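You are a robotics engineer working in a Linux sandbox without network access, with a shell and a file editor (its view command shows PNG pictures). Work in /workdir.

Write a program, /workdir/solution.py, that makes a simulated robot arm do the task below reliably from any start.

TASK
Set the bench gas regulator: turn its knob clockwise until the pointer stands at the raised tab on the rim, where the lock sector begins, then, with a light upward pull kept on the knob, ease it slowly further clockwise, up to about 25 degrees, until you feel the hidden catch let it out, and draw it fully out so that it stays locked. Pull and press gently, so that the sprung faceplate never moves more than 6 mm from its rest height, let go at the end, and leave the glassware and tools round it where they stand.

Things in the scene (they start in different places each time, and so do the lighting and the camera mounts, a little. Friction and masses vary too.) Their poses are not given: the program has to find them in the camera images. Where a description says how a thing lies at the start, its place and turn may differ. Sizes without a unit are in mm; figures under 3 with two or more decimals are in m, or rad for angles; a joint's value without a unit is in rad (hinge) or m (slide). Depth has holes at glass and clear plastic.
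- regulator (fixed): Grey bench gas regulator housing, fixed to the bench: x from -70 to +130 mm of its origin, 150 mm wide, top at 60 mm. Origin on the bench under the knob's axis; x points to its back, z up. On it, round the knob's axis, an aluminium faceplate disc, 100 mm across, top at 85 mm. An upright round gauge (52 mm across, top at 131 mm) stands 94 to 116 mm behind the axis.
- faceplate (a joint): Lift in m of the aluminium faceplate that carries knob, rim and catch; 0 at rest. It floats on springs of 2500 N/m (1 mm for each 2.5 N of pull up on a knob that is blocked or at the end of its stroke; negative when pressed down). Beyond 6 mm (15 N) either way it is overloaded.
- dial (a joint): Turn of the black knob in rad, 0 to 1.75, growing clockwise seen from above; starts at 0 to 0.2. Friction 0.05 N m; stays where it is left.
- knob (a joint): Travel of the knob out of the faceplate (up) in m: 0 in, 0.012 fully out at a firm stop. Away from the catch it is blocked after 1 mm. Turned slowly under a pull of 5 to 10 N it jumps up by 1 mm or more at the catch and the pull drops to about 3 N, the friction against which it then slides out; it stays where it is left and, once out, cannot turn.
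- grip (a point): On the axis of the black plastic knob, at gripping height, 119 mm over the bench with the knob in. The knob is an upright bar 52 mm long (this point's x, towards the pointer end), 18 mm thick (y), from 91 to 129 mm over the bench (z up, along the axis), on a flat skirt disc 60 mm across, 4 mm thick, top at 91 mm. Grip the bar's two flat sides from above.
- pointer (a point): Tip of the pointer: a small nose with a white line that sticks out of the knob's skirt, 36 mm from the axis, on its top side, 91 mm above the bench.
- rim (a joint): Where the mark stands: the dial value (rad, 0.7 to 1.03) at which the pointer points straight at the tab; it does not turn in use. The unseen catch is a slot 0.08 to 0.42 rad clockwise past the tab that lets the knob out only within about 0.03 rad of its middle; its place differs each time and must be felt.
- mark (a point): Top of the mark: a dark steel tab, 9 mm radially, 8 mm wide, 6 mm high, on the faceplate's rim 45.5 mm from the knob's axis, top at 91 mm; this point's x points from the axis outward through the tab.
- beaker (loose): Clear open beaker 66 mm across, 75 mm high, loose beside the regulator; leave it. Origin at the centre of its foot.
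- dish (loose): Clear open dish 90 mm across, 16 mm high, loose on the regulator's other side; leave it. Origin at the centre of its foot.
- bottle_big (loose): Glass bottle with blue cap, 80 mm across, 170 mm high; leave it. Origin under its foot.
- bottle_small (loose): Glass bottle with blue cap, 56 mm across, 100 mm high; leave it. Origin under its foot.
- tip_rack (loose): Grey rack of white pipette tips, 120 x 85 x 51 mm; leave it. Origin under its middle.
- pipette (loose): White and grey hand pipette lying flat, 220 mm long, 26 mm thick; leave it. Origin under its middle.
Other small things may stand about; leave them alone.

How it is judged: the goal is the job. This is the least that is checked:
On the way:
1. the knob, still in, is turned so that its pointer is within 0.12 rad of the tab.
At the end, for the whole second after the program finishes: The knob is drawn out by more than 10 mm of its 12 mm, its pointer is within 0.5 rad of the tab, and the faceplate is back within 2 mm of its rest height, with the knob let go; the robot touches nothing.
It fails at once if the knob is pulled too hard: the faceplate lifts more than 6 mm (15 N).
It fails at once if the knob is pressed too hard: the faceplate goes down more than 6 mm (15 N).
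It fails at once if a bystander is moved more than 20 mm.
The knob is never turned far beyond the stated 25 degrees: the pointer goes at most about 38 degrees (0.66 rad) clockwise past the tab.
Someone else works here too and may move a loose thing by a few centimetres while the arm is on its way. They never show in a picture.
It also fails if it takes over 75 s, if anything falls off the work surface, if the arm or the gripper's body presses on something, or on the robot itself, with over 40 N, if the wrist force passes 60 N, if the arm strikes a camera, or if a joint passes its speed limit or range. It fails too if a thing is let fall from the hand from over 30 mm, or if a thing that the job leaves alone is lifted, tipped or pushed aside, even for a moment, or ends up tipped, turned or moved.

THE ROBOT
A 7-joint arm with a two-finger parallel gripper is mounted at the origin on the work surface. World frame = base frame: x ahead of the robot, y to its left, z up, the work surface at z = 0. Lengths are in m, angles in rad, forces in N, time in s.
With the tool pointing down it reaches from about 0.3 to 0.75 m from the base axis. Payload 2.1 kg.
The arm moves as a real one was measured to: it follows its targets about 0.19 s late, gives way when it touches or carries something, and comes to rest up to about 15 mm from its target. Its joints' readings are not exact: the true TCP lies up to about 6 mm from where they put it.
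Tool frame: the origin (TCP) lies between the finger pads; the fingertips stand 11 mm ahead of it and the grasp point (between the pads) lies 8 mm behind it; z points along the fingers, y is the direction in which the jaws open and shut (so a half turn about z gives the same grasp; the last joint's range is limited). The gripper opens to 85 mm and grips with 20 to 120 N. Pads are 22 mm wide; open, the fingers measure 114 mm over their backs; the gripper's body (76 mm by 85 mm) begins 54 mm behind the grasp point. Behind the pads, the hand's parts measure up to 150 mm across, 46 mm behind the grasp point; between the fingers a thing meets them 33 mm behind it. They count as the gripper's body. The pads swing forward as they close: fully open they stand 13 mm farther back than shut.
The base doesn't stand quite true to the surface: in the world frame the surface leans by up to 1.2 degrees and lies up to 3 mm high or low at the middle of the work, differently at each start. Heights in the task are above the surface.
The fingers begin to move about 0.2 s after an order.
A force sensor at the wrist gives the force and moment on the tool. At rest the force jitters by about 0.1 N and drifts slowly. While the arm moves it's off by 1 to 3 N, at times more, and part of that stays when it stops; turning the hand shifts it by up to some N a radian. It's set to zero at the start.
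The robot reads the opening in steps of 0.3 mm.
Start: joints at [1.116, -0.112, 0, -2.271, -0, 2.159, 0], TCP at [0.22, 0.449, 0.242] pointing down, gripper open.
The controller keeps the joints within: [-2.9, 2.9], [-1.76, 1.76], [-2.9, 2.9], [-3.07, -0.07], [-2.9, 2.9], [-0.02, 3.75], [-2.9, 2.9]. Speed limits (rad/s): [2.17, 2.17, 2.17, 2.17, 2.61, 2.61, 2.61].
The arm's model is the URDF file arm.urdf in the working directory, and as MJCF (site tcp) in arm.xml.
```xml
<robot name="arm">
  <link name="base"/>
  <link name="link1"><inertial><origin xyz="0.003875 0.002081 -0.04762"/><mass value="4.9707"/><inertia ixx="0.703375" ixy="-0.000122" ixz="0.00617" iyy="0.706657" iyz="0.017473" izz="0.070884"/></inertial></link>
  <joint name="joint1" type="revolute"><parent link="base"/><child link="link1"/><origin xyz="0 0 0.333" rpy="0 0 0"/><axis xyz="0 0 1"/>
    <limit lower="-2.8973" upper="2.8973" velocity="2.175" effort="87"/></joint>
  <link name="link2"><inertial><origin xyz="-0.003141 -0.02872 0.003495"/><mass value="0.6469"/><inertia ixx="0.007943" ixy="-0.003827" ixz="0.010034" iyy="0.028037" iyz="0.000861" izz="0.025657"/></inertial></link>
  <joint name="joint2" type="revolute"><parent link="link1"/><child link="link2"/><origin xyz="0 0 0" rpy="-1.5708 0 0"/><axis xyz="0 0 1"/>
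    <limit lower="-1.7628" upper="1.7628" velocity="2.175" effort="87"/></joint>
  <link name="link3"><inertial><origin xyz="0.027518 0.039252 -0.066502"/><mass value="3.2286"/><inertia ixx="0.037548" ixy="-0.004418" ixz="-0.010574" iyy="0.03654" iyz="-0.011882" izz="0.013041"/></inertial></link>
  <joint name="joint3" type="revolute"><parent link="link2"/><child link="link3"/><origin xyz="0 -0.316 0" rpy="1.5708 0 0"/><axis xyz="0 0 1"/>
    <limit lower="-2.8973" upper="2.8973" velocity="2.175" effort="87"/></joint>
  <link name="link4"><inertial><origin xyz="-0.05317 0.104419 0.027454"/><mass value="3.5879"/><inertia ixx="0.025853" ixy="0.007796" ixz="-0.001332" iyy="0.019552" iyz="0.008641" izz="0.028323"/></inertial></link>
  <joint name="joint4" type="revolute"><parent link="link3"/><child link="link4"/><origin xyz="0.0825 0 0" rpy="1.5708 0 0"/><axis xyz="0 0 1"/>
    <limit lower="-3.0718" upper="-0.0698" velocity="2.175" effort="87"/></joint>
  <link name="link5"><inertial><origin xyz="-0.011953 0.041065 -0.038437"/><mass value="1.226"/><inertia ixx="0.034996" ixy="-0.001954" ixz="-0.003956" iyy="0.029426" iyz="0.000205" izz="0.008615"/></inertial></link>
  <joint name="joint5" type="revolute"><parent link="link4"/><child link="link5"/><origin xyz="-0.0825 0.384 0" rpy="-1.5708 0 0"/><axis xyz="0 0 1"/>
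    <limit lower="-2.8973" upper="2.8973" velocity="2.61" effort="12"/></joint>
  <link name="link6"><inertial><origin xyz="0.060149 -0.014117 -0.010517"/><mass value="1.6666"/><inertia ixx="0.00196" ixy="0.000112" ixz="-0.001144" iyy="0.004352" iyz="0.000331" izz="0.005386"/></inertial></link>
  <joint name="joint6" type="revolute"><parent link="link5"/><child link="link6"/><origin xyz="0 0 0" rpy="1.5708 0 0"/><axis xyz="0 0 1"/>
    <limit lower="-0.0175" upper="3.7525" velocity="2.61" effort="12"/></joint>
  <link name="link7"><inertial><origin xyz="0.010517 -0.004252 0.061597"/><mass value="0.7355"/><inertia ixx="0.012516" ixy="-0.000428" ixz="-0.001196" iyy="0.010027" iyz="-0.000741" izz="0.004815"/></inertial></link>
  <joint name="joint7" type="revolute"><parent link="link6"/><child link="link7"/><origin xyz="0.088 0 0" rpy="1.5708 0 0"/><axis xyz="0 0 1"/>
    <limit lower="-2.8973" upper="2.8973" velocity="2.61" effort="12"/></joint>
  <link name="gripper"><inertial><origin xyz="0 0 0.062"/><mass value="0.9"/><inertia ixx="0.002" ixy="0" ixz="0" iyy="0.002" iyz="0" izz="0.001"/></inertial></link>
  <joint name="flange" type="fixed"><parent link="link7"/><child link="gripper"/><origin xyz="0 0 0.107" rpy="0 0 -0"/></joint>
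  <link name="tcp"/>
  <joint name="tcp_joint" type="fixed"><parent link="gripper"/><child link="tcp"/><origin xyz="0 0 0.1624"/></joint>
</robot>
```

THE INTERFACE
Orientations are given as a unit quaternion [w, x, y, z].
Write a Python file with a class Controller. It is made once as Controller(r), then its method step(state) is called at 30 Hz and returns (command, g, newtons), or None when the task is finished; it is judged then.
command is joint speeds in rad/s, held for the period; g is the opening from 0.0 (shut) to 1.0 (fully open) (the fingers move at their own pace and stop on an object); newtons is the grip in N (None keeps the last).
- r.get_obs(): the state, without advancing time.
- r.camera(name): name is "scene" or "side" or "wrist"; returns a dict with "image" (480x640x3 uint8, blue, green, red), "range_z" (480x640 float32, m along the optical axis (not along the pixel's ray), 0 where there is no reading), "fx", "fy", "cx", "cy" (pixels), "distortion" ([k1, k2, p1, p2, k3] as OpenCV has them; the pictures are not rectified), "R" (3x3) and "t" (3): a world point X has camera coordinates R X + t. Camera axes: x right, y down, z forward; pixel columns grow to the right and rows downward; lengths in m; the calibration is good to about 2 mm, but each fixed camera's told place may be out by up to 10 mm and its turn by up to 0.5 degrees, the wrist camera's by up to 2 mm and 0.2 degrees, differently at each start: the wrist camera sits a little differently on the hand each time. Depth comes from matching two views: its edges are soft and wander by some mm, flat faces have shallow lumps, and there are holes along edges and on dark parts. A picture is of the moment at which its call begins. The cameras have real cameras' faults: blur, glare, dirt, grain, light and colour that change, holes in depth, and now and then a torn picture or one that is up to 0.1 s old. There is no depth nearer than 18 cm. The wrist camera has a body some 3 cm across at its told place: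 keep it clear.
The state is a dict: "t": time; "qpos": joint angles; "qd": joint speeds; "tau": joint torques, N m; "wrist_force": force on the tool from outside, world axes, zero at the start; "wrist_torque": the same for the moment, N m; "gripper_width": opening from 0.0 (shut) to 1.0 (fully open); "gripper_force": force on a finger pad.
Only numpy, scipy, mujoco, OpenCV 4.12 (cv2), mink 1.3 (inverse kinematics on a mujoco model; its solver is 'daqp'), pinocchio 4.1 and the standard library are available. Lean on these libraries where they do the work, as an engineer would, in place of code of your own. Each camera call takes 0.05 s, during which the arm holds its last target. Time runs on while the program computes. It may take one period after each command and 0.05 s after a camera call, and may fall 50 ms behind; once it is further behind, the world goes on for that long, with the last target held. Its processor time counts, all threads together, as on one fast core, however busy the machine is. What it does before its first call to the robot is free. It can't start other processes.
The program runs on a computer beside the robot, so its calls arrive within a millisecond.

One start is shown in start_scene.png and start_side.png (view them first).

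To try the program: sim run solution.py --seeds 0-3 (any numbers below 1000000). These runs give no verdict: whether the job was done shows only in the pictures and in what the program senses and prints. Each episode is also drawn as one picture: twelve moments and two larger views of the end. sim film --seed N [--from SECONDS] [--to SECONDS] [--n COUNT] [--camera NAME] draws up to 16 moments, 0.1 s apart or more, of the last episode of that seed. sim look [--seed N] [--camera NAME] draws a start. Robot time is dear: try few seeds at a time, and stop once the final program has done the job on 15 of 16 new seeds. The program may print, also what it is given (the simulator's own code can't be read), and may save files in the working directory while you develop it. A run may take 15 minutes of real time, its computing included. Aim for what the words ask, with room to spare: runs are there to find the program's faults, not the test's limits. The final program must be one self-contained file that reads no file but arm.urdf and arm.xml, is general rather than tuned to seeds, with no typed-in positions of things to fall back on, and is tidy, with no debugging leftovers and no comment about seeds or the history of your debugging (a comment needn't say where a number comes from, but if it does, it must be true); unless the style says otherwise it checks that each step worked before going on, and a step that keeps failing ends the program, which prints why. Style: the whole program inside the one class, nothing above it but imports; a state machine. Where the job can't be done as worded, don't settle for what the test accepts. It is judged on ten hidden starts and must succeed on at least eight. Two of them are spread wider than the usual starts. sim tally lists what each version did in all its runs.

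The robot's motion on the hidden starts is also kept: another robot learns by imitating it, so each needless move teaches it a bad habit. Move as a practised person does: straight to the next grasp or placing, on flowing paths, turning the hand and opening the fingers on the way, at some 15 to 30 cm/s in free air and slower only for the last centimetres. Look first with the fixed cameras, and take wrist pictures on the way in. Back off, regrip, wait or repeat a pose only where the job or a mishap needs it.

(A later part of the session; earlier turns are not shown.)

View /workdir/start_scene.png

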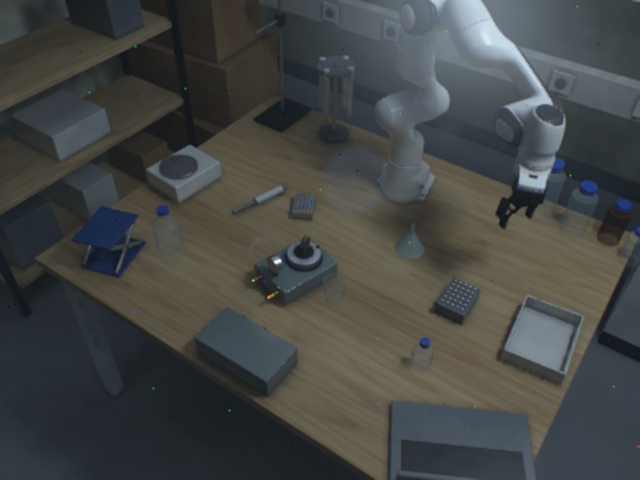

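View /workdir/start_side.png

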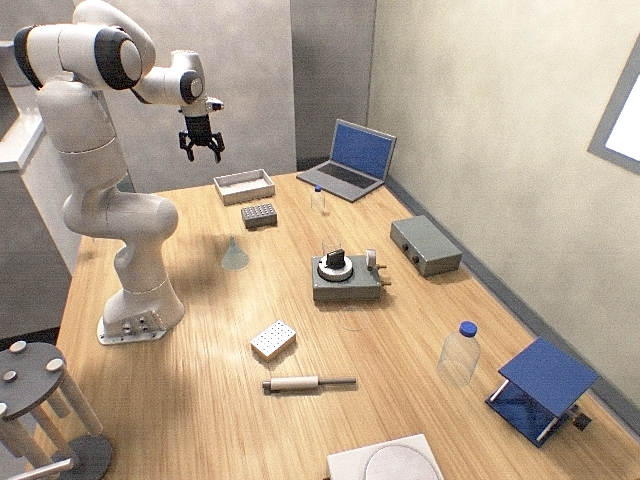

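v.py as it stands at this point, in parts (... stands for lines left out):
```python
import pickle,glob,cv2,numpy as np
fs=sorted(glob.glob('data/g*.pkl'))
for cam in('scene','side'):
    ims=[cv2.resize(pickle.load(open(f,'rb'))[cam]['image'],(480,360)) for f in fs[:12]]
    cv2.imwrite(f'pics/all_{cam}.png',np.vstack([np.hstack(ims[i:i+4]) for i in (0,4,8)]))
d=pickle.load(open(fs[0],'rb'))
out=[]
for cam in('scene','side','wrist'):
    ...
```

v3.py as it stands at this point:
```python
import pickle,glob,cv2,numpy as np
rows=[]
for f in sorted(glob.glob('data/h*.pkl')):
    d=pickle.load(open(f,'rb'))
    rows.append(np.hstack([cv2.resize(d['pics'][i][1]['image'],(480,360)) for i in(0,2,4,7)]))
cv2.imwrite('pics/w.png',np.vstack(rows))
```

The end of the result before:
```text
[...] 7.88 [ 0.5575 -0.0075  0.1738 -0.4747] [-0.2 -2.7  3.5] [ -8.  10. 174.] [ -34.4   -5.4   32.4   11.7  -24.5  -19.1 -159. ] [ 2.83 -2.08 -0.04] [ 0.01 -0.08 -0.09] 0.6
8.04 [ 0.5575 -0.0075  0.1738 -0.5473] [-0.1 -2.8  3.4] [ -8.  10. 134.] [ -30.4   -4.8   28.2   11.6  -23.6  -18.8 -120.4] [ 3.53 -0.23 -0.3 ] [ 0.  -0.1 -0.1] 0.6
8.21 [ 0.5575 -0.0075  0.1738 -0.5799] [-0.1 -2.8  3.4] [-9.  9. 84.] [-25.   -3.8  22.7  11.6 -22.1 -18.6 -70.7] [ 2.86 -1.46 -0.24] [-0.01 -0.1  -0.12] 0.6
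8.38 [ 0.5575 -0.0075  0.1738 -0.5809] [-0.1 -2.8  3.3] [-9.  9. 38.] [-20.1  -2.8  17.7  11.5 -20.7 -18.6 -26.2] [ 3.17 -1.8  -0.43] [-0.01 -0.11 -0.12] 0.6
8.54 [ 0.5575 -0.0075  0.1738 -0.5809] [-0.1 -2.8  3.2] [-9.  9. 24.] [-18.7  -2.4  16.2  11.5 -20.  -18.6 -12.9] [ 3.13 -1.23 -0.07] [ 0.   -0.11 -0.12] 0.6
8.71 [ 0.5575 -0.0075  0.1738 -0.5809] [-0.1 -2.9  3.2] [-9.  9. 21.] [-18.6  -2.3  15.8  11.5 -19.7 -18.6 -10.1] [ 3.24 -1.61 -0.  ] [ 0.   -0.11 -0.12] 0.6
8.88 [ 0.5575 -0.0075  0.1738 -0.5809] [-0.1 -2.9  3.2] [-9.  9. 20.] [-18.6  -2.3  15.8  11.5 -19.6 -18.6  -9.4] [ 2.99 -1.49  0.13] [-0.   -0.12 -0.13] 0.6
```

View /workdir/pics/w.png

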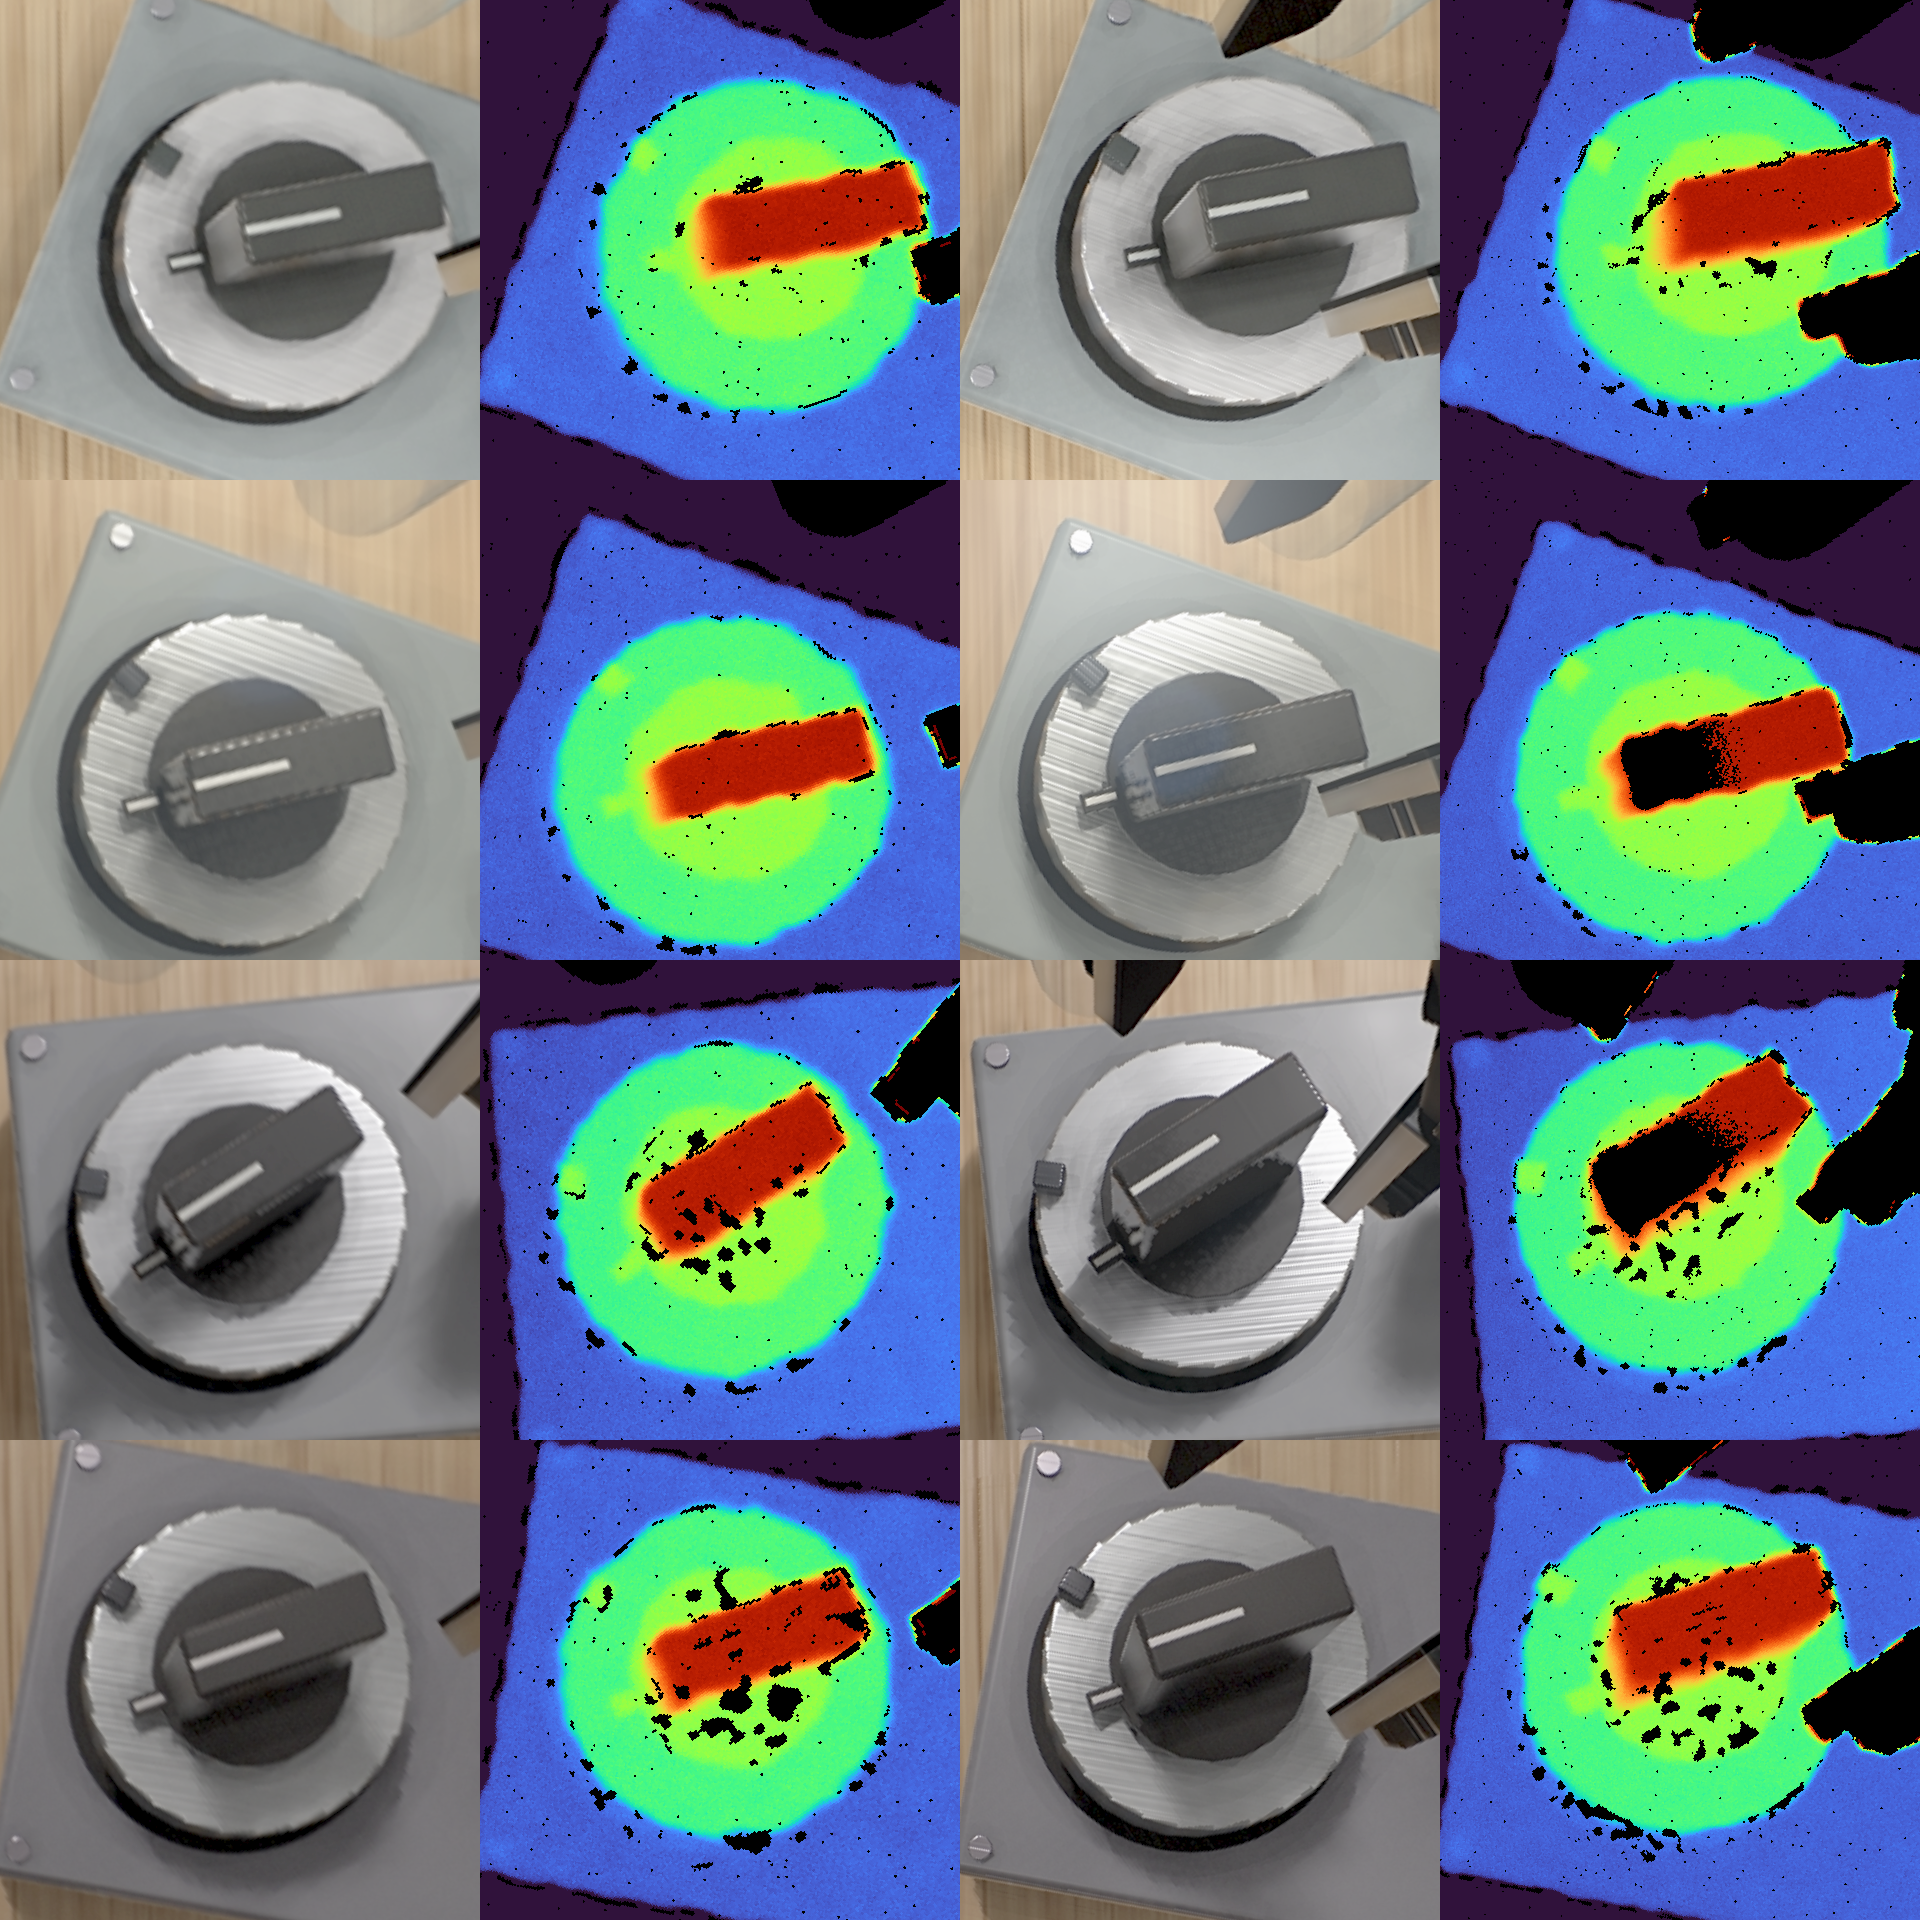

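```bash
cd /workdir; cat > solution.py <<'E'
from collections import deque

import cv2
import mink
import mujoco
import numpy as np
from scipy.ndimage import gaussian_filter1d
from scipy.spatial.transform import Rotation


class Controller:
    """Sets the gas regulator: turn the knob to the tab, feel for the catch, draw the knob out.

    A state machine: locate, approach, grip, turn, load, seek, draw, ease, release, withdraw.
    Each state is a method that moves the hand's reference pose for one period, checks its own
    result and names the next state.

    A pose is [x, y, z, lean about x, lean about y, heading]. Headings grow anticlockwise seen from
    above. The hand's heading is that of its camera side, which is put at the knob's pointer end.
    """

    DT = 1 / 30
    LAG = 0.19

    # The regulator (m, rad, N/m); heights are above the bench.
    HOUSING_TOP = 0.060
    PLATE_TOP = 0.085
    PLATE_RADIUS = 0.050
    SKIRT_TOP = 0.091
    SKIRT_RADIUS = 0.030
    BAR_TOP = 0.129
    BAR_THICKNESS = 0.018
    STROKE = 0.012
    SPRING = 2500.0
    USUAL_TURN = 0.77           # pointer to tab, in the middle of the stated ranges
    SECTOR = 0.47               # past the tab: the farthest catch and its width

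    # The hand.
    FULL_OPENING = 0.085
    OPENING = 0.052
    GRIP_FORCE = 50.0
    GRIP_HEIGHT = 0.111         # TCP height that puts the grasp point at 119 mm
    LOOK_RISE = 0.085           # above GRIP_HEIGHT, where the wrist camera still has depth on the knob
    TRAVEL_RISE = 0.125

    # Motion and force.
    TRAVEL_SPEED = 0.28
    LIFT_SPEED = 0.15
    TURN_SPEED = 0.9
    SEEK_SPEED = 0.11
    PULL = 7.0
    PULL_LIMIT = 11.5

    MAX_TRIES = 3
    TIME_LIMIT = 70.0
    TIMEOUTS = dict(locate=5, approach=12, grip=3, turn=6, load=6, seek=20, draw=6, ease=4,
                    release=3, withdraw=6)

    def __init__(self, r):
        self.r = r
        cv2.setNumThreads(1)
        model = mujoco.MjModel.from_xml_path("arm.xml")
        self.sensed = mink.Configuration(model)
        self.target = mink.Configuration(model)
        self.hand_task = mink.FrameTask("tcp", "site", position_cost=1.0, orientation_cost=0.5)
        self.elbow_task = mink.PostureTask(model, cost=[0, 0, 0.1, 0, 0, 0, 0])
        self.limits = [mink.ConfigurationLimit(model),
                       mink.VelocityLimit(model, {model.joint(i).name: 1.5 for i in range(model.njnt)})]

        self.state, self.entered, self.ticks = "locate", 0.0, 0
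        self.time = 0.0
        self.tries = 1
        self.failure = None
        self.opening = self.FULL_OPENING

        self.pose = None                    # measured
        self.ref = None                     # where the hand should be
        self.expected = None                # the reference, delayed as the arm delays it
        self.speed = np.zeros(6)            # of the reference
        self.trim = np.zeros(6)             # added to the reference against joint friction and sag
        self.forces = deque(maxlen=6)
        self.heights = deque(maxlen=6)
        self.tare = np.zeros(3)

        self.foot = None                    # the knob's axis where it meets the bench
        self.lean = np.zeros(2)
        self.pointer = None
        self.tab = None
        self.sightings = []
        self.blind_looks = 0
        self.grasp = None                   # pose of the hand when it took hold
        self.hand_at_tab = None             # heading of the hand that puts the pointer at the tab
        self.blocked_travel = 0.0
        self.sweep = -1                     # clockwise

    # ---------------------------------------------------------------- state machine

    def step(self, state):
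        self.sense(state)
        if self.time > self.TIME_LIMIT and self.failure is None:
            self.give_up("out of time")
        elif self.time - self.entered > self.TIMEOUTS[self.state]:
            self.time_out()
        if self.state != "end":
            self.ticks += 1
            getattr(self, self.state)()
        if self.state == "end":
            print(f"Failed: {self.failure}." if self.failure else "The knob is out and locked.")
            return None
        return self.joint_speeds(), self.opening / self.FULL_OPENING, self.GRIP_FORCE

    def enter(self, state):
        self.state, self.entered, self.ticks = state, self.time, 0

    def time_out(self):
        reason = f"'{self.state}' did not finish in time"
        if self.state in ("locate", "release", "withdraw"):
            self.failure = self.failure or reason
            self.enter("end")
        elif self.state == "ease":
            self.enter("release")
        else:
            self.retry(reason)

    def retry(self, reason):
        """Let go and rise; 'withdraw' then looks at the knob and starts another try."""
        print(f"Try {self.tries}: {reason}.")
        if self.tries >= self.MAX_TRIES:
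            self.give_up(reason)
        else:
            self.let_go()

    def give_up(self, reason):
        self.failure = reason
        self.let_go()

    def let_go(self):
        self.speed[:] = 0
        if self.state == "locate":
            self.enter("end")
        elif self.state in ("approach", "withdraw"):
            self.enter("withdraw")
        else:
            self.enter("release" if self.state in ("grip", "release") else "ease")

    # ---------------------------------------------------------------- states

    def locate(self):
        """Find the regulator with the fixed cameras."""
        found = self.find_regulator([self.r.camera("scene"), self.r.camera("side")])
        if found is not None:
            self.foot, front = found
            self.pointer = self.near(front + self.USUAL_TURN, self.pose[5])
            self.enter("approach")
        elif self.ticks >= self.MAX_TRIES:
            self.give_up("the fixed cameras do not show the regulator")

    def approach(self):
        """Swing over the knob and down round it, correcting the aim from wrist pictures."""
        self.opening = self.OPENING
        goal = self.pose_over_knob(0.0)
        error = self.pose - goal
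        miss = np.hypot(*error[:2])
        if miss < 0.08 and error[2] > self.LOOK_RISE - 0.012 and self.ticks % 4 == 0:
            self.refine_aim()
        if self.blind_looks > 12:
            return self.give_up("the wrist camera does not show the knob and the tab")

        if self.tab is None:
            rise = self.LOOK_RISE
        else:
            rise = np.interp(miss, [0.010, 0.030], [0.0, self.LOOK_RISE])
        rise = np.interp(np.hypot(*(self.ref - goal)[:2]), [0.02, 0.10], [rise, self.TRAVEL_RISE])
        self.glide(self.pose_over_knob(rise))
        if miss < 0.03:
            self.adjust_trim(slice(0, 6))

        if self.tab is not None and miss < 0.003 and abs(error[2]) < 0.003 and abs(error[5]) < 0.04:
            self.enter("grip")
        elif error[2] < 0.04 and self.force[2] > 8.0:
            self.retry("the fingers met something on the way down")

    def grip(self):
        """Shut the fingers; the force sensor is zeroed until they are about to touch."""
        self.opening = 0.0
        self.glide(self.pose_over_knob(0.0))
        if self.width > self.BAR_THICKNESS + 0.014:
            self.tare = np.mean(self.forces, axis=0)
        if self.width < self.BAR_THICKNESS - 0.006:
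            self.retry("the fingers shut on nothing")
        elif self.holding() and self.pad_force > 0.6 * self.GRIP_FORCE:
            self.grasp = self.pose.copy()
            self.hand_at_tab = self.pose[5] + self.tab - self.pointer
            self.enter("turn")

    def turn(self):
        """Turn the knob, unloaded, until a picture shows the pointer at the tab."""
        self.speed[5] = self.shaped_speed(self.hand_at_tab - self.ref[5], self.speed[5], self.TURN_SPEED, 2.5)
        self.comply(0.0, gain=0.002)
        if abs(self.hand_at_tab - self.ref[5]) < 0.05:
            self.adjust_trim(slice(5, 6))
        if not self.holding():
            self.retry("the knob slipped from the fingers")
        elif abs(self.past_tab()) < 0.025:
            seen = self.see_dial(self.r.camera("wrist"))
            if seen is not None:
                self.hand_at_tab = self.pose[5] + seen["tab"] - seen["pointer"]
            if abs(self.past_tab()) < 0.05:
                self.sweep = -1
                self.enter("load")

    def load(self):
        """Build up the light pull."""
        self.speed[5] = 0.0
        self.comply(self.PULL + 1.0, gain=0.004)
        if not self.holding():
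            self.retry("the knob slipped from the fingers")
        elif self.travel() > 0.005:
            self.enter("draw")
        elif self.pull() > self.PULL - 1.0:
            self.blocked_travel = self.travel()
            self.enter("seek")

    def seek(self):
        """Ease the knob through the lock sector under the pull; sweep back if the catch was missed."""
        self.speed[5] = self.sweep * self.SEEK_SPEED * (1.0 if self.sweep < 0 else 0.7)
        self.comply(self.PULL, gain=0.002)
        if not self.holding():
            self.retry("the knob slipped from the fingers")
        elif self.travel() > self.blocked_travel + 0.0015:
            self.speed[5] = 0.0
            self.ref[5] = self.pose[5]
            self.enter("draw")
        elif abs(self.ref[5] - self.pose[5]) > 0.12:
            self.retry("the knob does not turn")
        elif self.sweep < 0 and self.past_tab() > self.SECTOR:
            self.sweep = 1
        elif self.sweep > 0 and self.past_tab() < 0.0:
            self.retry("no catch was felt in the lock sector")

    def draw(self):
        """Slide the knob out until the pull builds up against its stop."""
        self.comply(self.PULL + 1.0, gain=0.004)
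        stopped = self.ticks > 8 and self.pull() > self.PULL - 0.5 and np.ptp(self.heights) < 0.0006
        if not self.holding():
            self.retry("the knob slipped from the fingers")
        elif stopped and self.travel() > self.STROKE - 0.003:
            self.enter("ease")
        elif stopped and self.ticks > 30:
            self.blocked_travel = self.travel()
            self.enter("seek")

    def ease(self):
        """Take the pull off, so that the faceplate settles before the fingers open."""
        self.speed[5] = 0.0
        self.comply(0.0, gain=0.004)
        if self.pull() < 3.0:
            self.enter("release")

    def release(self):
        """Open the fingers clear of the knob."""
        self.opening = self.OPENING
        self.speed[:] = 0
        if self.width > self.BAR_THICKNESS + 0.012:
            self.ref[2] += self.trim[2]
            self.trim[2] = 0.0
            self.enter("withdraw")

    def withdraw(self):
        """Rise straight up and check in a picture that the knob has stayed out."""
        goal = self.ref.copy()
        goal[2] = self.pose_over_knob(self.LOOK_RISE + self.STROKE + 0.01)[2]
        self.glide(goal)
        if self.pose[2] < goal[2] - 0.012 or np.any(abs(self.speed) > 0.03):
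            return
        if self.failure:
            return self.enter("end")
        seen = self.see_knob(self.r.camera("wrist"))
        if seen is None:
            return
        if seen["out"] > self.STROKE - 0.002:
            self.enter("end")
        elif self.tries >= self.MAX_TRIES:
            self.give_up("the knob is not fully out")
        else:
            self.tries += 1
            self.sightings, self.tab, self.blind_looks = [seen], None, 0
            self.enter("approach")

    # ---------------------------------------------------------------- sensing

    def sense(self, state):
        self.sensed.update(np.asarray(state["qpos"], float))
        frame = self.sensed.get_transform_frame_to_world("tcp", "site")
        axes = frame.rotation().as_matrix() @ np.diag([-1.0, 1.0, -1.0])
        self.pose = np.r_[frame.translation(), Rotation.from_matrix(axes).as_euler("XYZ")]
        if self.ref is None:
            self.ref, self.expected = self.pose.copy(), self.pose.copy()
            self.target.update(self.sensed.q)
            self.elbow_task.set_target(self.sensed.q)
        self.pose[5] = self.near(self.pose[5], self.ref[5])
        self.expected += (self.ref - self.expected) * (1 - np.exp((self.time - state["t"]) / self.LAG))
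        self.time = state["t"]
        self.width = state["gripper_width"] * self.FULL_OPENING
        self.pad_force = state["gripper_force"]
        self.forces.append(np.asarray(state["wrist_force"], float))
        self.heights.append(self.pose[2])
        self.force = np.mean(self.forces, axis=0) - self.tare

    def holding(self):
        return abs(self.width - self.BAR_THICKNESS) < 0.005

    def pull(self):
        return -self.force[2]

    def travel(self):
        """How far the knob is out: the hand's rise less the give of the faceplate."""
        return np.mean(self.heights) - self.grasp[2] - self.pull() / self.SPRING

    def past_tab(self):
        return self.hand_at_tab - self.pose[5]

    @staticmethod
    def near(angle, other):
        """The same direction as `angle`, within half a turn of `other`."""
        return other + (angle - other + np.pi) % (2 * np.pi) - np.pi

    # ---------------------------------------------------------------- motion

    def bench_axes(self, lean=None):
        return Rotation.from_euler("XY", self.lean if lean is None else lean).as_matrix()

    def pose_over_knob(self, rise):
        return np.r_[self.foot + self.bench_axes()[:, 2] * (self.GRIP_HEIGHT + rise), self.lean, self.pointer]

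    def shaped_speed(self, gap, speed, top, accel):
        """The next speed of a move that speeds up, cruises and brakes to close `gap`."""
        distance = np.linalg.norm(gap)
        wanted = gap * min(top, np.sqrt(2 * accel * distance), 7.0 * distance) / max(distance, 1e-9)
        change = wanted - speed
        return speed + change * min(1.0, 1.5 * accel * self.DT / max(np.linalg.norm(change), 1e-9))

    def glide(self, goal):
        for part, top, accel in ((slice(0, 2), self.TRAVEL_SPEED, 0.45), (slice(2, 3), self.LIFT_SPEED, 0.3),
                                 (slice(3, 5), 0.1, 0.5), (slice(5, 6), 0.6, 1.0)):
            self.speed[part] = self.shaped_speed((goal - self.ref)[part], self.speed[part], top, accel)

    def adjust_trim(self, part):
        limit = np.array([0.02, 0.02, 0.02, 0.05, 0.05, 0.06])[part]
        self.trim[part] = np.clip(self.trim[part] + 2.5 * self.DT * (self.expected - self.pose)[part], -limit, limit)

    def comply(self, pull, gain):
        """Hold the given pull on the knob and give way to side loads; `gain` is in m/s per N."""
        if abs(self.pull()) > self.PULL_LIMIT:
            gain = 0.008
        side = self.force[:2]
        self.speed[:2] = 0.001 * (side - np.clip(side, -3.0, 3.0))
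        self.speed[2] = np.clip(gain * (pull - self.pull()), -0.04, 0.025)
        self.speed[3:5] = 0.0

    def joint_speeds(self):
        self.ref += self.speed * self.DT
        pose = self.ref + self.trim
        axes = Rotation.from_euler("XYZ", pose[3:]).as_matrix() @ np.diag([-1.0, 1.0, -1.0])
        self.hand_task.set_target(mink.SE3.from_rotation_and_translation(mink.SO3.from_matrix(axes), pose[:3]))
        speeds = mink.solve_ik(self.target, [self.hand_task, self.elbow_task], self.DT, "daqp",
                               damping=1e-6, limits=self.limits)
        self.target.integrate_inplace(speeds, self.DT)
        return speeds

    # ---------------------------------------------------------------- vision

    @staticmethod
    def lens(shot):
        matrix = np.array([[shot["fx"], 0, shot["cx"]], [0, shot["fy"], shot["cy"]], [0, 0, 1.0]])
        return matrix, np.asarray(shot["distortion"], float)

    def cloud(self, shot, stride):
        """World points of a picture's depth readings."""
        depth = shot["range_z"][::stride, ::stride]
        rows, cols = np.nonzero(depth > 0)
        if len(rows) == 0:
            return np.empty((0, 3))
        rays = cv2.undistortPoints((np.c_[cols, rows] * stride).astype(np.float32)[:, None], *self.lens(shot))[:, 0]
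        return (np.c_[rays, np.ones(len(rays))] * depth[rows, cols, None] - shot["t"]) @ np.asarray(shot["R"])

    @staticmethod
    def fit_bench(points, bands):
        """Coefficients of the bench plane z = a x + b y + c, or None if too little of it shows."""
        points = points[abs(points[:, 2]) < 0.04]
        if len(points) < 200:
            return None
        rows = np.c_[points[:, :2], np.ones(len(points))]
        plane = np.array([0, 0, np.median(points[:, 2])])
        for band in bands:
            close = abs(points[:, 2] - rows @ plane) < band
            plane = np.linalg.lstsq(rows[close], points[close, 2], rcond=None)[0]
        return plane

    def find_regulator(self, shots):
        """Match the regulator's relief to a height map of all that is within reach.

        Returns the foot of the knob's axis and the heading of the regulator's front, or None.
        """
        cell, corner, shape = 0.006, np.array([-0.15, -0.9]), (300, 175)
        count, total, squares = np.zeros((3, *shape), np.float32)
        planes = []
        for shot in shots:
            points = self.cloud(shot, 2)
            index = np.floor((points[:, :2] - corner) / cell).astype(int)
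            keep = (index >= 0).all(1) & (index < shape[::-1]).all(1) & (abs(points[:, 2] - 0.07) < 0.12)
            points, index = points[keep], index[keep]
            plane = self.fit_bench(points[::5], (0.03, 0.015, 0.008))
            if plane is None:
                continue
            planes.append(plane)
            height = np.full(shape, -1.0)
            np.maximum.at(height, (index[:, 1], index[:, 0]), points[:, 2] - points[:, :2] @ plane[:2] - plane[2])
            known = height > -1
            count += known
            total += known * height
            squares += known * height ** 2
        if not planes:
            return None

        def correlate(image, kernel):
            return cv2.filter2D(image, -1, kernel.astype(np.float32), borderType=cv2.BORDER_CONSTANT)

        places = corner + (np.dstack(np.mgrid[:shape[0], :shape[1]][::-1]) + 0.5) * cell
        reach = np.linalg.norm(places, axis=2)
        tall = cv2.dilate((total > 0.095 * count).astype(np.uint8), np.ones((5, 5)))
        y, x = np.mgrid[-28:29, -28:29] * cell
        best = (np.inf, None, None)
        for yaw in np.arange(-np.pi, np.pi, np.pi / 18):
            back, left = x * np.cos(yaw) + y * np.sin(yaw), y * np.cos(yaw) - x * np.sin(yaw)
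            relief = self.HOUSING_TOP * ((abs(back - 0.03) < 0.1) & (abs(left) < 0.075))
            relief[np.hypot(x, y) < self.PLATE_RADIUS] = self.PLATE_TOP
            relief[(np.hypot(x, y) < 0.022) | ((abs(back - 0.105) < 0.011) & (abs(left) < 0.026))] = 0.115
            window = (abs(back - 0.03) < 0.12) & (abs(left) < 0.095)
            relief = cv2.GaussianBlur(relief, (0, 0), 1.0) * window
            seen = correlate(count, window)
            misfit = correlate(squares, window) - 2 * correlate(total, relief) + correlate(count, relief ** 2)
            gauge = np.roll(tall, np.rint(-0.105 / cell * np.array([np.sin(yaw), np.cos(yaw)])).astype(int), (0, 1))
            possible = (tall > 0) & (gauge > 0) & (seen > 0.3 * window.sum()) & (reach > 0.28) & (reach < 0.78)
            misfit = np.where(possible, misfit / np.maximum(seen, 1), np.inf)
            at = np.unravel_index(misfit.argmin(), shape)
            if misfit[at] < best[0]:
                best = (misfit[at], places[at], yaw)
        misfit, place, yaw = best
        if misfit > 0.024 ** 2:
            return None
        return np.r_[place, np.mean(planes, axis=0) @ np.r_[place, 1.0]], yaw + np.pi

    def refine_aim(self):
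        """Take a wrist picture. The tab counts as known once two pictures agree."""
        seen = self.see_knob(self.r.camera("wrist"))
        self.blind_looks += self.tab is None
        if seen is None:
            return
        agreeing = [seen] + [old for old in self.sightings[-3:]
                             if np.linalg.norm(old["foot"] - seen["foot"]) < 0.004
                             and abs(old["pointer"] - seen["pointer"]) < 0.06 and abs(old["tab"] - seen["tab"]) < 0.06]
        self.sightings.append(seen)
        if len(agreeing) > 1 or self.tab is None:
            self.foot, self.lean, self.pointer, tab = (np.median([one[key] for one in agreeing], axis=0)
                                                       for key in ("foot", "lean", "pointer", "tab"))
            if len(agreeing) > 1:
                self.tab = tab

    def see_knob(self, shot):
        """The dial as in see_dial, with the bench's lean and the knob's travel from depth; or None."""
        points = self.cloud(shot, 3)
        plane = self.fit_bench(points[::3], (0.015, 0.006, 0.003))
        if plane is None:
            return None
        lean = np.array([plane[1], -plane[0]])
        foot = np.r_[self.foot[:2], plane @ np.r_[self.foot[:2], 1.0]]
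        axes = self.bench_axes(lean)
        points = points[(np.linalg.norm(points[:, :2] - foot[:2], axis=1) < 0.1) & (points[:, 2] > foot[2] + 0.07)]
        seen = self.see_dial(shot, foot, axes, points)
        if seen is None:
            return None
        local = (points - seen["foot"]) @ axes
        radius, height = np.hypot(local[:, 0], local[:, 1]), local[:, 2]
        plate = height[(radius > 0.034) & (radius < 0.046) & (abs(height - self.PLATE_TOP) < 0.008)]
        bar = height[(radius < 0.026) & (height > self.BAR_TOP - 0.008)]
        if len(plate) < 100 or len(bar) < 20:
            return None
        return dict(seen, lean=lean, out=np.percentile(bar, 65) - np.median(plate) - self.BAR_TOP + self.PLATE_TOP)

    def see_dial(self, shot, foot=None, axes=None, points=None):
        """The foot of the knob's axis and the headings of pointer and tab in a wrist picture, or None.

        Depth `points`, where there are any, help to tell the raised tab from a shadow or dirt.
        """
        foot = self.foot if foot is None else foot
        axes = self.bench_axes() if axes is None else axes
        shade = np.log(cv2.cvtColor(shot["image"], cv2.COLOR_BGR2GRAY).astype(np.float32) + 6.0)
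        turn, shift = np.asarray(shot["R"]) @ axes, np.asarray(shot["R"]) @ foot + shot["t"]
        matrix, distortion = self.lens(shot)
        columns, rows = cv2.initUndistortRectifyMap(matrix, distortion, None, matrix, shade.shape[::-1], cv2.CV_32F)
        shade = cv2.remap(shade, columns, rows, cv2.INTER_LINEAR, borderMode=cv2.BORDER_REPLICATE)

        def sample(x, y, height):
            """Log brightness at points of the level `height` above the bench."""
            homography = matrix @ np.c_[turn[:, :2], shift + turn[:, 2] * height]
            pixels = cv2.perspectiveTransform(np.dstack([x, y]).astype(np.float32), homography)
            return cv2.remap(shade, pixels, None, cv2.INTER_LINEAR, borderMode=cv2.BORDER_REPLICATE)

        centre = self.find_skirt(sample)
        if centre is None:
            return None
        foot = foot + axes[:, :2] @ centre
        angles = self.pose[5] + np.arange(-np.pi, np.pi, 0.005)[:, None]
        cos, sin = np.cos(angles), np.sin(angles)

        def spoke(inner, outer, aside, height):
            """For each heading, the mean brightness along a line `aside` of the radius."""
            along = np.linspace(inner, outer, 10)
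            return sample(centre[0] + along * cos - aside * sin, centre[1] + along * sin + aside * cos, height).mean(1)

        def contrast(inner, outer, height, middle, flank):
            """Brightness of a radial strip, and of the strips on either side of it."""
            return [np.mean([spoke(inner, outer, aside, height) for aside in strip], axis=0)
                    for strip in (middle, flank, -np.asarray(flank))]

        line, left, right = contrast(0.008, 0.022, self.BAR_TOP, [-0.001, 0, 0.001], [0.004, 0.006])
        stripe = line - np.maximum(left, right)
        line, left, right = contrast(0.029, 0.035, self.SKIRT_TOP, [0], [0.002])
        nose = gaussian_filter1d(line - (left + right) / 2, 2)
        pointer = np.argmax(nose + 0.5 * gaussian_filter1d(stripe, 20))

        patch, left, right = contrast(0.042, 0.048, self.SKIRT_TOP, np.linspace(-0.0035, 0.0035, 7), [0.005, 0.007])
        tabness = gaussian_filter1d(0.5 * (left + right) - 0.25 * abs(left - right) - patch, 3)
        if points is not None:
            tabness += 0.5 * self.rim_bump((points - foot) @ axes, angles[:, 0])
        clockwise = angles[pointer, 0] - angles[:, 0]
        tabness[(clockwise < -self.SECTOR - 0.2) | (clockwise > 1.2)] = 0.0
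        tab = np.argmax(tabness)
        if nose[pointer] < 0.1 or tabness[tab] < 0.2:
            return None
        return dict(foot=foot, pointer=angles[pointer, 0], tab=angles[tab, 0], q=(nose[pointer], stripe[pointer], tabness[tab], self.ring))

    def find_skirt(self, sample):
        """Centre of the dark skirt on the bright faceplate, by a vote of the edges round it; or None."""
        cell = 0.0005
        y, x = np.mgrid[-130:131, -130:131] * cell
        view = cv2.GaussianBlur(sample(x, y, self.SKIRT_TOP - 0.001), (0, 0), 1.2)
        slope_y, slope_x = np.gradient(view)
        strength = np.hypot(slope_x, slope_y) + 0.04
        radius = np.hypot(x, y)[64:-64, 64:-64] + 1e-9
        ring = np.exp(-0.5 * ((radius - self.SKIRT_RADIUS) / 0.0005) ** 2)
        votes = sum(cv2.matchTemplate(slope / strength, (ring / ring.sum() * axis[64:-64, 64:-64] / radius).astype(np.float32),
                                      cv2.TM_CCORR) for slope, axis in ((slope_x, x), (slope_y, y)))
        _, best, _, at = cv2.minMaxLoc(votes)
        self.ring = best
        return (np.array(at) - 64) * cell if best > 0.2 else None

    def rim_bump(self, local, angles):
        """For each heading, how far the rim stands above the faceplate, in tab heights."""
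        radius, rise = np.hypot(local[:, 0], local[:, 1]), local[:, 2] - self.PLATE_TOP
        rim = (radius > 0.042) & (radius < 0.048) & (abs(rise) < 0.01)
        if rim.sum() < 50:
            return np.zeros(len(angles))
        index = np.searchsorted(angles, self.near(np.arctan2(local[rim, 1], local[rim, 0]), self.pose[5])) % len(angles)
        raised = np.clip((rise[rim] - np.median(rise[rim])) / (self.SKIRT_TOP - self.PLATE_TOP), 0, 1)
        total, count = (gaussian_filter1d(np.bincount(index, weights, len(angles)), 8)
                        for weights in (raised, np.ones(len(index))))
        return total / (count + 0.02)
E
cat > tv.py <<'E'
import pickle,glob,numpy as np,time
from solution import Controller
np.set_printoptions(precision=4,suppress=True,linewidth=200)
C=Controller(None)
for f in sorted(glob.glob('data/g*.pkl')):
    d=pickle.load(open(f,'rb')); t=time.time()
    print(f,C.find_regulator([d['scene'],d['side']]),round(time.time()-t,2),C.find_regulator([d['scene']]),C.find_regulator([d['side']]))
for f in sorted(glob.glob('data/h*.pkl')):
    d=pickle.load(open(f,'rb')); _,x,y,yaw=d['res']; print(f,yaw+np.pi)
    C=Controller(None)
    for st,c in d['pics']:
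        C.sense(st); C.foot=np.array([x,y,0]); t=time.time()
        s=C.see_knob(c); t=time.time()-t
        print(round(t,3), s and (s['foot'],s['lean'],np.array([s['pointer'],s['tab'],s['out']]),np.array(s['q'])))
E
OMP_NUM_THREADS=1 python tv.py
```

```text
data/g0.pkl (array([ 0.537 ,  0.015 , -0.0075]), np.float64(3.490658503988655)) 0.46 (array([ 0.543 ,  0.015 , -0.0089]), np.float64(3.490658503988655)) (array([ 0.537 ,  0.009 , -0.0061]), np.float64(3.490658503988655))
data/g1.pkl (array([ 0.513 , -0.147 ,  0.0003]), np.float64(2.792526803190924)) 0.42 (array([ 0.513 , -0.141 ,  0.0013]), np.float64(2.6179938779914913)) (array([ 0.513 , -0.147 , -0.0005]), np.float64(2.792526803190924))
data/g234961.pkl (array([0.531 , 0.099 , 0.0064]), np.float64(2.792526803190924)) 0.44 (array([0.525 , 0.099 , 0.0129]), np.float64(2.792526803190924)) (array([ 0.531,  0.099, -0.   ]), np.float64(2.792526803190924))
data/g258399.pkl (array([ 0.501 , -0.057 ,  0.0079]), np.float64(2.967059728390357)) 0.42 (array([ 0.513 , -0.051 ,  0.0038]), np.float64(2.967059728390357)) (array([ 0.495, -0.057,  0.012]), np.float64(2.967059728390357))
data/g259380.pkl (array([0.543 , 0.045 , 0.0073]), np.float64(2.967059728390357)) 0.4 (array([0.543 , 0.045 , 0.0158]), np.float64(2.967059728390357)) (array([ 0.543 ,  0.039 , -0.0015]), np.float64(2.967059728390357))
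data/g261490.pkl (array([0.537, 0.033, 0.006]), np.float64(2.792526803190924)) 0.4 (array([0.543 , 0.039 , 0.0048]), np.float64(2.792526803190924)) (array([0.525 , 0.027 , 0.0073]), np.float64(2.792526803190924))
data/g262773.pkl (array([ 0.549 , -0.021 , -0.0055]), np.float64(3.490658503988655)) 0.39 (array([ 0.555 , -0.015 , -0.0048]), np.float64(3.490658503988655)) (array([ 0.543 , -0.021 , -0.0062]), np.float64(3.490658503988655))
data/g265052.pkl (array([ 0.465 , -0.063 , -0.0015]), np.float64(2.792526803190924)) 0.39 (array([ 0.459 , -0.069 , -0.0051]), np.float64(2.792526803190924)) (array([ 0.471 , -0.057 ,  0.0021]), np.float64(2.792526803190924))
data/g269018.pkl (array([ 0.597 ,  0.003 , -0.0012]), np.float64(2.792526803190924)) 0.41 (array([ 0.591 ,  0.015 , -0.0025]), np.float64(2.6179938779914913)) (array([ 0.597 , -0.003 ,  0.0002]), np.float64(2.792526803190924))
data/g273712.pkl (array([ 0.477 ,  0.099 , -0.0031]), np.float64(3.3161255787892223)) 0.5 (array([ 0.489 ,  0.105 , -0.0028]), np.float64(3.3161255787892223)) (array([ 0.471 ,  0.099 , -0.0034]), np.float64(3.3161255787892223))
data/g282288.pkl (array([ 0.537 , -0.009 , -0.0051]), np.float64(3.1415926535897896)) 0.41 (array([ 0.537 , -0.009 , -0.0033]), np.float64(3.1415926535897896)) (array([ 0.531 , -0.009 , -0.0071]), np.float64(3.1415926535897896))
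data/g297041.pkl (array([ 0.555 , -0.003 ,  0.0092]), np.float64(2.967059728390357)) 0.38 (array([ 0.567 , -0.009 ,  0.0113]), np.float64(2.967059728390357)) (array([ 0.549, -0.003,  0.007]), np.float64(2.967059728390357))
data/h234961.pkl 2.748893571891066
0.018 (array([0.5445, 0.1025, 0.0056]), array([-0.0131, -0.0014]), array([-2.9741, -3.6891, -0.0002]), array([0.2577, 0.9806, 1.0145, 0.6221]))
0.017 (array([0.5435, 0.1015, 0.005 ]), array([-0.0137, -0.0002]), array([-2.9449, -3.6949,  0.0002]), array([0.6117, 1.0387, 1.0387, 0.6551]))
0.016 (array([0.5425, 0.101 , 0.0045]), array([-0.0145,  0.0007]), array([-2.9383, -3.6933,  0.0003]), array([1.0259, 1.0388, 1.0335, 0.7051]))
0.016 (array([0.542 , 0.1005, 0.0043]), array([-0.0148,  0.0012]), array([-2.9466, -3.6966,  0.    ]), array([1.356 , 1.0205, 0.9943, 0.6879]))
0.016 (array([0.542 , 0.1   , 0.0042]), array([-0.0149,  0.0013]), array([-2.9599, -3.6999,  0.0003]), array([1.6937, 0.905 , 1.0148, 0.6965]))
0.016 (array([0.542 , 0.1005, 0.0041]), array([-0.0147,  0.0017]), array([-2.9502, -3.6902,  0.0002]), array([1.6044, 0.9432, 1.0207, 0.6928]))
0.016 (array([0.5415, 0.1015, 0.0042]), array([-0.0135,  0.002 ]), array([-2.9546, -3.6896,  0.    ]), array([1.5368, 0.9352, 1.0516, 0.6745]))
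0.016 (array([0.5415, 0.102 , 0.0041]), array([-0.0133,  0.0023]), array([-2.95  , -3.685 ,  0.0002]), array([1.6096, 0.8924, 0.9698, 0.6602]))
0.016 (array([0.5385, 0.1015, 0.004 ]), array([-0.015 ,  0.0043]), array([-2.9559, -3.7159,  0.0002]), array([1.4878, 0.8275, 1.1311, 0.6785]))
data/h269018.pkl 2.748893571891066
0.017 (array([ 0.5975, -0.008 ,  0.0046]), array([ 0.0048, -0.0124]), array([-2.8596, -3.8246,  0.0002]), array([0.3113, 0.837 , 0.7872, 0.5395]))
0.016 (array([ 0.596 , -0.009 ,  0.0038]), array([ 0.0041, -0.0106]), array([-2.8941, -3.8241,  0.    ]), array([0.5779, 0.9222, 0.6695, 0.5714]))
0.016 (array([ 0.5955, -0.01  ,  0.0035]), array([ 0.0037, -0.0094]), array([-2.9143, -3.8143,  0.0003]), array([0.8351, 0.9281, 0.7837, 0.62  ]))
0.016 (array([ 0.5945, -0.01  ,  0.0032]), array([ 0.0036, -0.0087]), array([-2.9028, -3.8178,  0.0002]), array([1.0708, 0.9393, 0.7666, 0.6333]))
0.017 (array([ 0.5945, -0.0105,  0.0032]), array([ 0.0035, -0.0084]), array([-2.9157, -3.8257,  0.0001]), array([1.2556, 0.7988, 0.7691, 0.6522]))
0.016 (array([ 0.5945, -0.01  ,  0.0031]), array([ 0.0037, -0.0083]), array([-2.9109, -3.8209,  0.0001]), array([1.2243, 0.8471, 0.771 , 0.6581]))
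0.016 (array([ 0.5945, -0.009 ,  0.0031]), array([ 0.0047, -0.0079]), array([-2.9112, -3.7962,  0.0002]), array([0.7394, 0.2531, 0.6035, 0.5388]))
0.016 (array([ 0.594 , -0.009 ,  0.0031]), array([ 0.005 , -0.0079]), array([-2.9115, -3.8065,  0.0001]), array([1.0873, 0.4764, 0.6489, 0.625 ]))
0.017 (array([ 0.5915, -0.011 ,  0.0029]), array([ 0.0041, -0.0081]), array([-2.9104, -3.8404,  0.0001]), array([1.293 , 0.8836, 0.8399, 0.4786]))
data/h282288.pkl 3.272492347489364
0.017 (array([ 0.538, -0.014,  0.005]), array([-0.0043, -0.0318]), array([-2.6035, -3.2685,  0.    ]), array([0.2073, 0.6978, 0.9951, 0.5892]))
0.016 (array([ 0.537 , -0.0145,  0.0043]), array([-0.0046, -0.0307]), array([-2.5649, -3.2699,  0.    ]), array([0.4528, 1.0907, 0.9547, 0.6441]))
0.016 (array([ 0.536 , -0.015 ,  0.0036]), array([-0.0051, -0.0289]), array([-2.5734, -3.2534,  0.0001]), array([0.6963, 1.1815, 0.8704, 0.6684]))
0.016 (array([ 0.5355, -0.015 ,  0.0033]), array([-0.0054, -0.028 ]), array([-2.5732, -3.2532, -0.    ]), array([1.2352, 1.0903, 0.8349, 0.6682]))
0.016 (array([ 0.535 , -0.0155,  0.0031]), array([-0.0054, -0.0277]), array([-2.5815, -3.2615, -0.0001]), array([1.9602, 0.9906, 0.7703, 0.6783]))
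0.017 (array([ 0.535 , -0.0155,  0.0031]), array([-0.005 , -0.0275]), array([-2.591 , -3.261 ,  0.0001]), array([1.7313, 1.0901, 0.8328, 0.679 ]))
0.016 (array([ 0.535, -0.014,  0.003]), array([-0.0037, -0.0267]), array([-2.5859, -3.2459,  0.0001]), array([1.6246, 0.9872, 0.8028, 0.6565]))
0.016 (array([ 0.535 , -0.0135,  0.0029]), array([-0.0033, -0.0268]), array([-2.5816, -3.2366, -0.0002]), array([1.6557, 0.8883, 0.7974, 0.6499]))
0.016 (array([ 0.5325, -0.0145,  0.0028]), array([-0.0057, -0.0244]), array([-2.5768, -3.2518, -0.0003]), array([2.0944, 0.822 , 1.1151, 0.6018]))
data/h297041.pkl 3.010692959690215
0.016 (array([ 0.5635, -0.003 ,  0.0051]), array([ 0.0068, -0.0091]), array([-2.8836, -3.6386, -0.0001]), array([0.2135, 0.811 , 1.0911, 0.6108]))
0.016 (array([ 0.562 , -0.003 ,  0.0044]), array([ 0.0061, -0.0075]), array([-2.7819, -3.6319, -0.0002]), array([0.5755, 1.0427, 1.285 , 0.6423]))
0.016 (array([ 0.561 , -0.0035,  0.0039]), array([ 0.0057, -0.0061]), array([-2.7938, -3.6288, -0.0001]), array([0.7865, 1.0896, 1.1781, 0.6557]))
0.016 (array([ 0.5605, -0.004 ,  0.0036]), array([ 0.0055, -0.0053]), array([-2.8056, -3.6306, -0.0002]), array([1.0738, 1.0264, 1.1997, 0.6667]))
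0.016 (array([ 0.5605, -0.004 ,  0.0035]), array([ 0.0056, -0.005 ]), array([-2.809 , -3.624 , -0.0002]), array([1.4535, 0.8954, 1.1508, 0.6792]))
0.016 (array([ 0.56  , -0.004 ,  0.0034]), array([ 0.0057, -0.0047]), array([-2.8086, -3.6336, -0.0002]), array([1.4056, 0.9273, 1.1071, 0.6721]))
0.017 (array([ 0.56  , -0.0025,  0.0032]), array([ 0.0069, -0.0043]), array([-2.7988, -3.6088, -0.0001]), array([1.2996, 0.9464, 1.1182, 0.6553]))
0.016 (array([ 0.56  , -0.0025,  0.0031]), array([ 0.0073, -0.0042]), array([-2.8094, -3.6094, -0.    ]), array([1.366 , 0.8411, 1.0075, 0.6479]))
0.016 (array([ 0.558 , -0.001 ,  0.0029]), array([ 0.0067, -0.0033]), array([-2.8037, -3.6437, -0.0001]), array([1.6966, 0.9923, 1.2949, 0.6743]))
```

```bash
cd /workdir; python - <<'E'
s=open('solution.py').read()
s=s.replace("    USUAL_TURN = 0.77           # pointer to tab, in the middle of the stated ranges\n","    POINTER_START = 0.5         # roughly, anticlockwise from the front; only pre-turns the hand\n").replace("USUAL_TURN","POINTER_START")
open('solution.py','w').write(s)
E
cat > devtail.py <<'E'

import pickle
Base=Controller
class Cam:
    def __init__(s,r,o): s.r=r; s.o=o
    def camera(s,n):
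        c=s.r.camera(n)
        if n=='scene': s.o.key=int(abs(c['t'][0])*1e6)
        s.o.pics.append((n,s.o.state,s.o.time,s.o.pose.copy(),None if s.o.foot is None else s.o.foot.copy(),s.o.lean.copy(),c)); return c
class Controller(Base):
    def __init__(s,r):
        s.log=[]; s.pics=[]; s.ev=[]; Base.__init__(s,Cam(r,s))
    def enter(s,st):
        s.ev.append(f"{st}@{s.time:.1f}"); Base.enter(s,st)
    def see_dial(s,*a):
        o=Base.see_dial(s,*a)
        s.ev.append('[none]' if o is None else f"[{s.state[0]} {o['pointer']-o['tab']:.3f}]"); return o
    def see_knob(s,*a):
        o=Base.see_knob(s,*a)
        if s.state=='withdraw' and o: s.ev.append(f"OUT={o['out']*1e3:.1f}")
        return o
    def step(s,st):
        o=Base.step(s,st)
        g=s.grasp is not None
        s.log.append(dict(st,state=s.state,pose=s.pose.copy(),ref=s.ref.copy(),trim=s.trim.copy(),F=s.force.copy(),travel=s.travel() if g else 0,past=s.past_tab() if g else 0,goal=None if s.foot is None else s.pose_over_knob(0),tare=s.tare.copy()))
        if o is None:
            L=[l for l in s.log if l['state'] in('turn','load','seek','draw','ease','release')]
            print(s.key,' '.join(s.ev))
            if L: print('pull max/min %.1f %.1f side %.1f past max %.3f'%(max(-l['F'][2] for l in L),min(-l['F'][2] for l in L),max(np.hypot(*l['F'][:2]) for l in L),max(l['past'] for l in L)))
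            pickle.dump(dict(log=s.log,pics=s.pics),open(f'data/r{s.key}.pkl','wb'))
        return o
E
cat > show.py <<'E'
import pickle,sys,numpy as np
np.set_printoptions(precision=1,suppress=True,linewidth=220,floatmode='fixed')
d=pickle.load(open(f'data/r{sys.argv[1]}.pkl','rb')); n=int(sys.argv[2]); a,b=(float(x) for x in sys.argv[3:5]) if len(sys.argv)>3 else (0,99)
for l in d['log'][::n]:
    if a<=l['t']<=b: print(f"{l['t']:5.2f} {l['state']:8s}",'e',(l['pose']-l['goal'])*1e3,'cmd',(l['ref']+l['trim']-l['pose'])*1e3,'F',l['wrist_force']-l['tare'],f"Tz {l['wrist_torque'][2]:.2f} trav {l['travel']*1e3:.1f} past {l['past']:.3f} w {l['gripper_width']*85:.1f} {l['gripper_force']:.0f}")
E
cat solution.py devtail.py > dev.py; sim run dev.py --seeds 2-3
```

```text
seed 2: ran (14.54 s, 0.39 s of it while the program computed)
  peaks (forces smoothed over 0.04 s; joint_speed as a share of its limit): {'wrist_N': 7.26, 'joint_speed': 0.34}
  printed:
    The knob is out and locked.
    269018 approach@0.0 [a 0.965] [a 0.925] [a 0.905] [a 0.905] [a 0.890] grip@4.1 turn@4.6 [t 0.010] load@6.2 seek@7.2 draw@10.0 ease@10.8 release@11.8 withdraw@12.2 [w -0.265] OUT=12.2 end@13.2
    pull max/min 7.4 -2.7 side 5.6 past max 0.292
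seed 3: ran (14.24 s, 0.39 s of it while the program computed)
  peaks (forces smoothed over 0.04 s; joint_speed as a share of its limit): {'wrist_N': 8.45, 'joint_speed': 0.34}
  printed:
    The knob is out and locked.
    282288 approach@0.0 [a 0.680] [a 0.665] [a 0.685] [a 0.675] [a 0.670] grip@4.0 turn@4.5 [t 0.030] load@5.8 seek@6.8 draw@9.6 ease@10.5 release@11.5 withdraw@11.8 [w -0.295] OUT=12.0 end@12.9
    pull max/min 7.6 -3.4 side 6.1 past max 0.280
seed 2 drawn, picture: /workdir/pics/film_18_2.png
seed 3 drawn, picture: /workdir/pics/film_18_3.png
2 run
```

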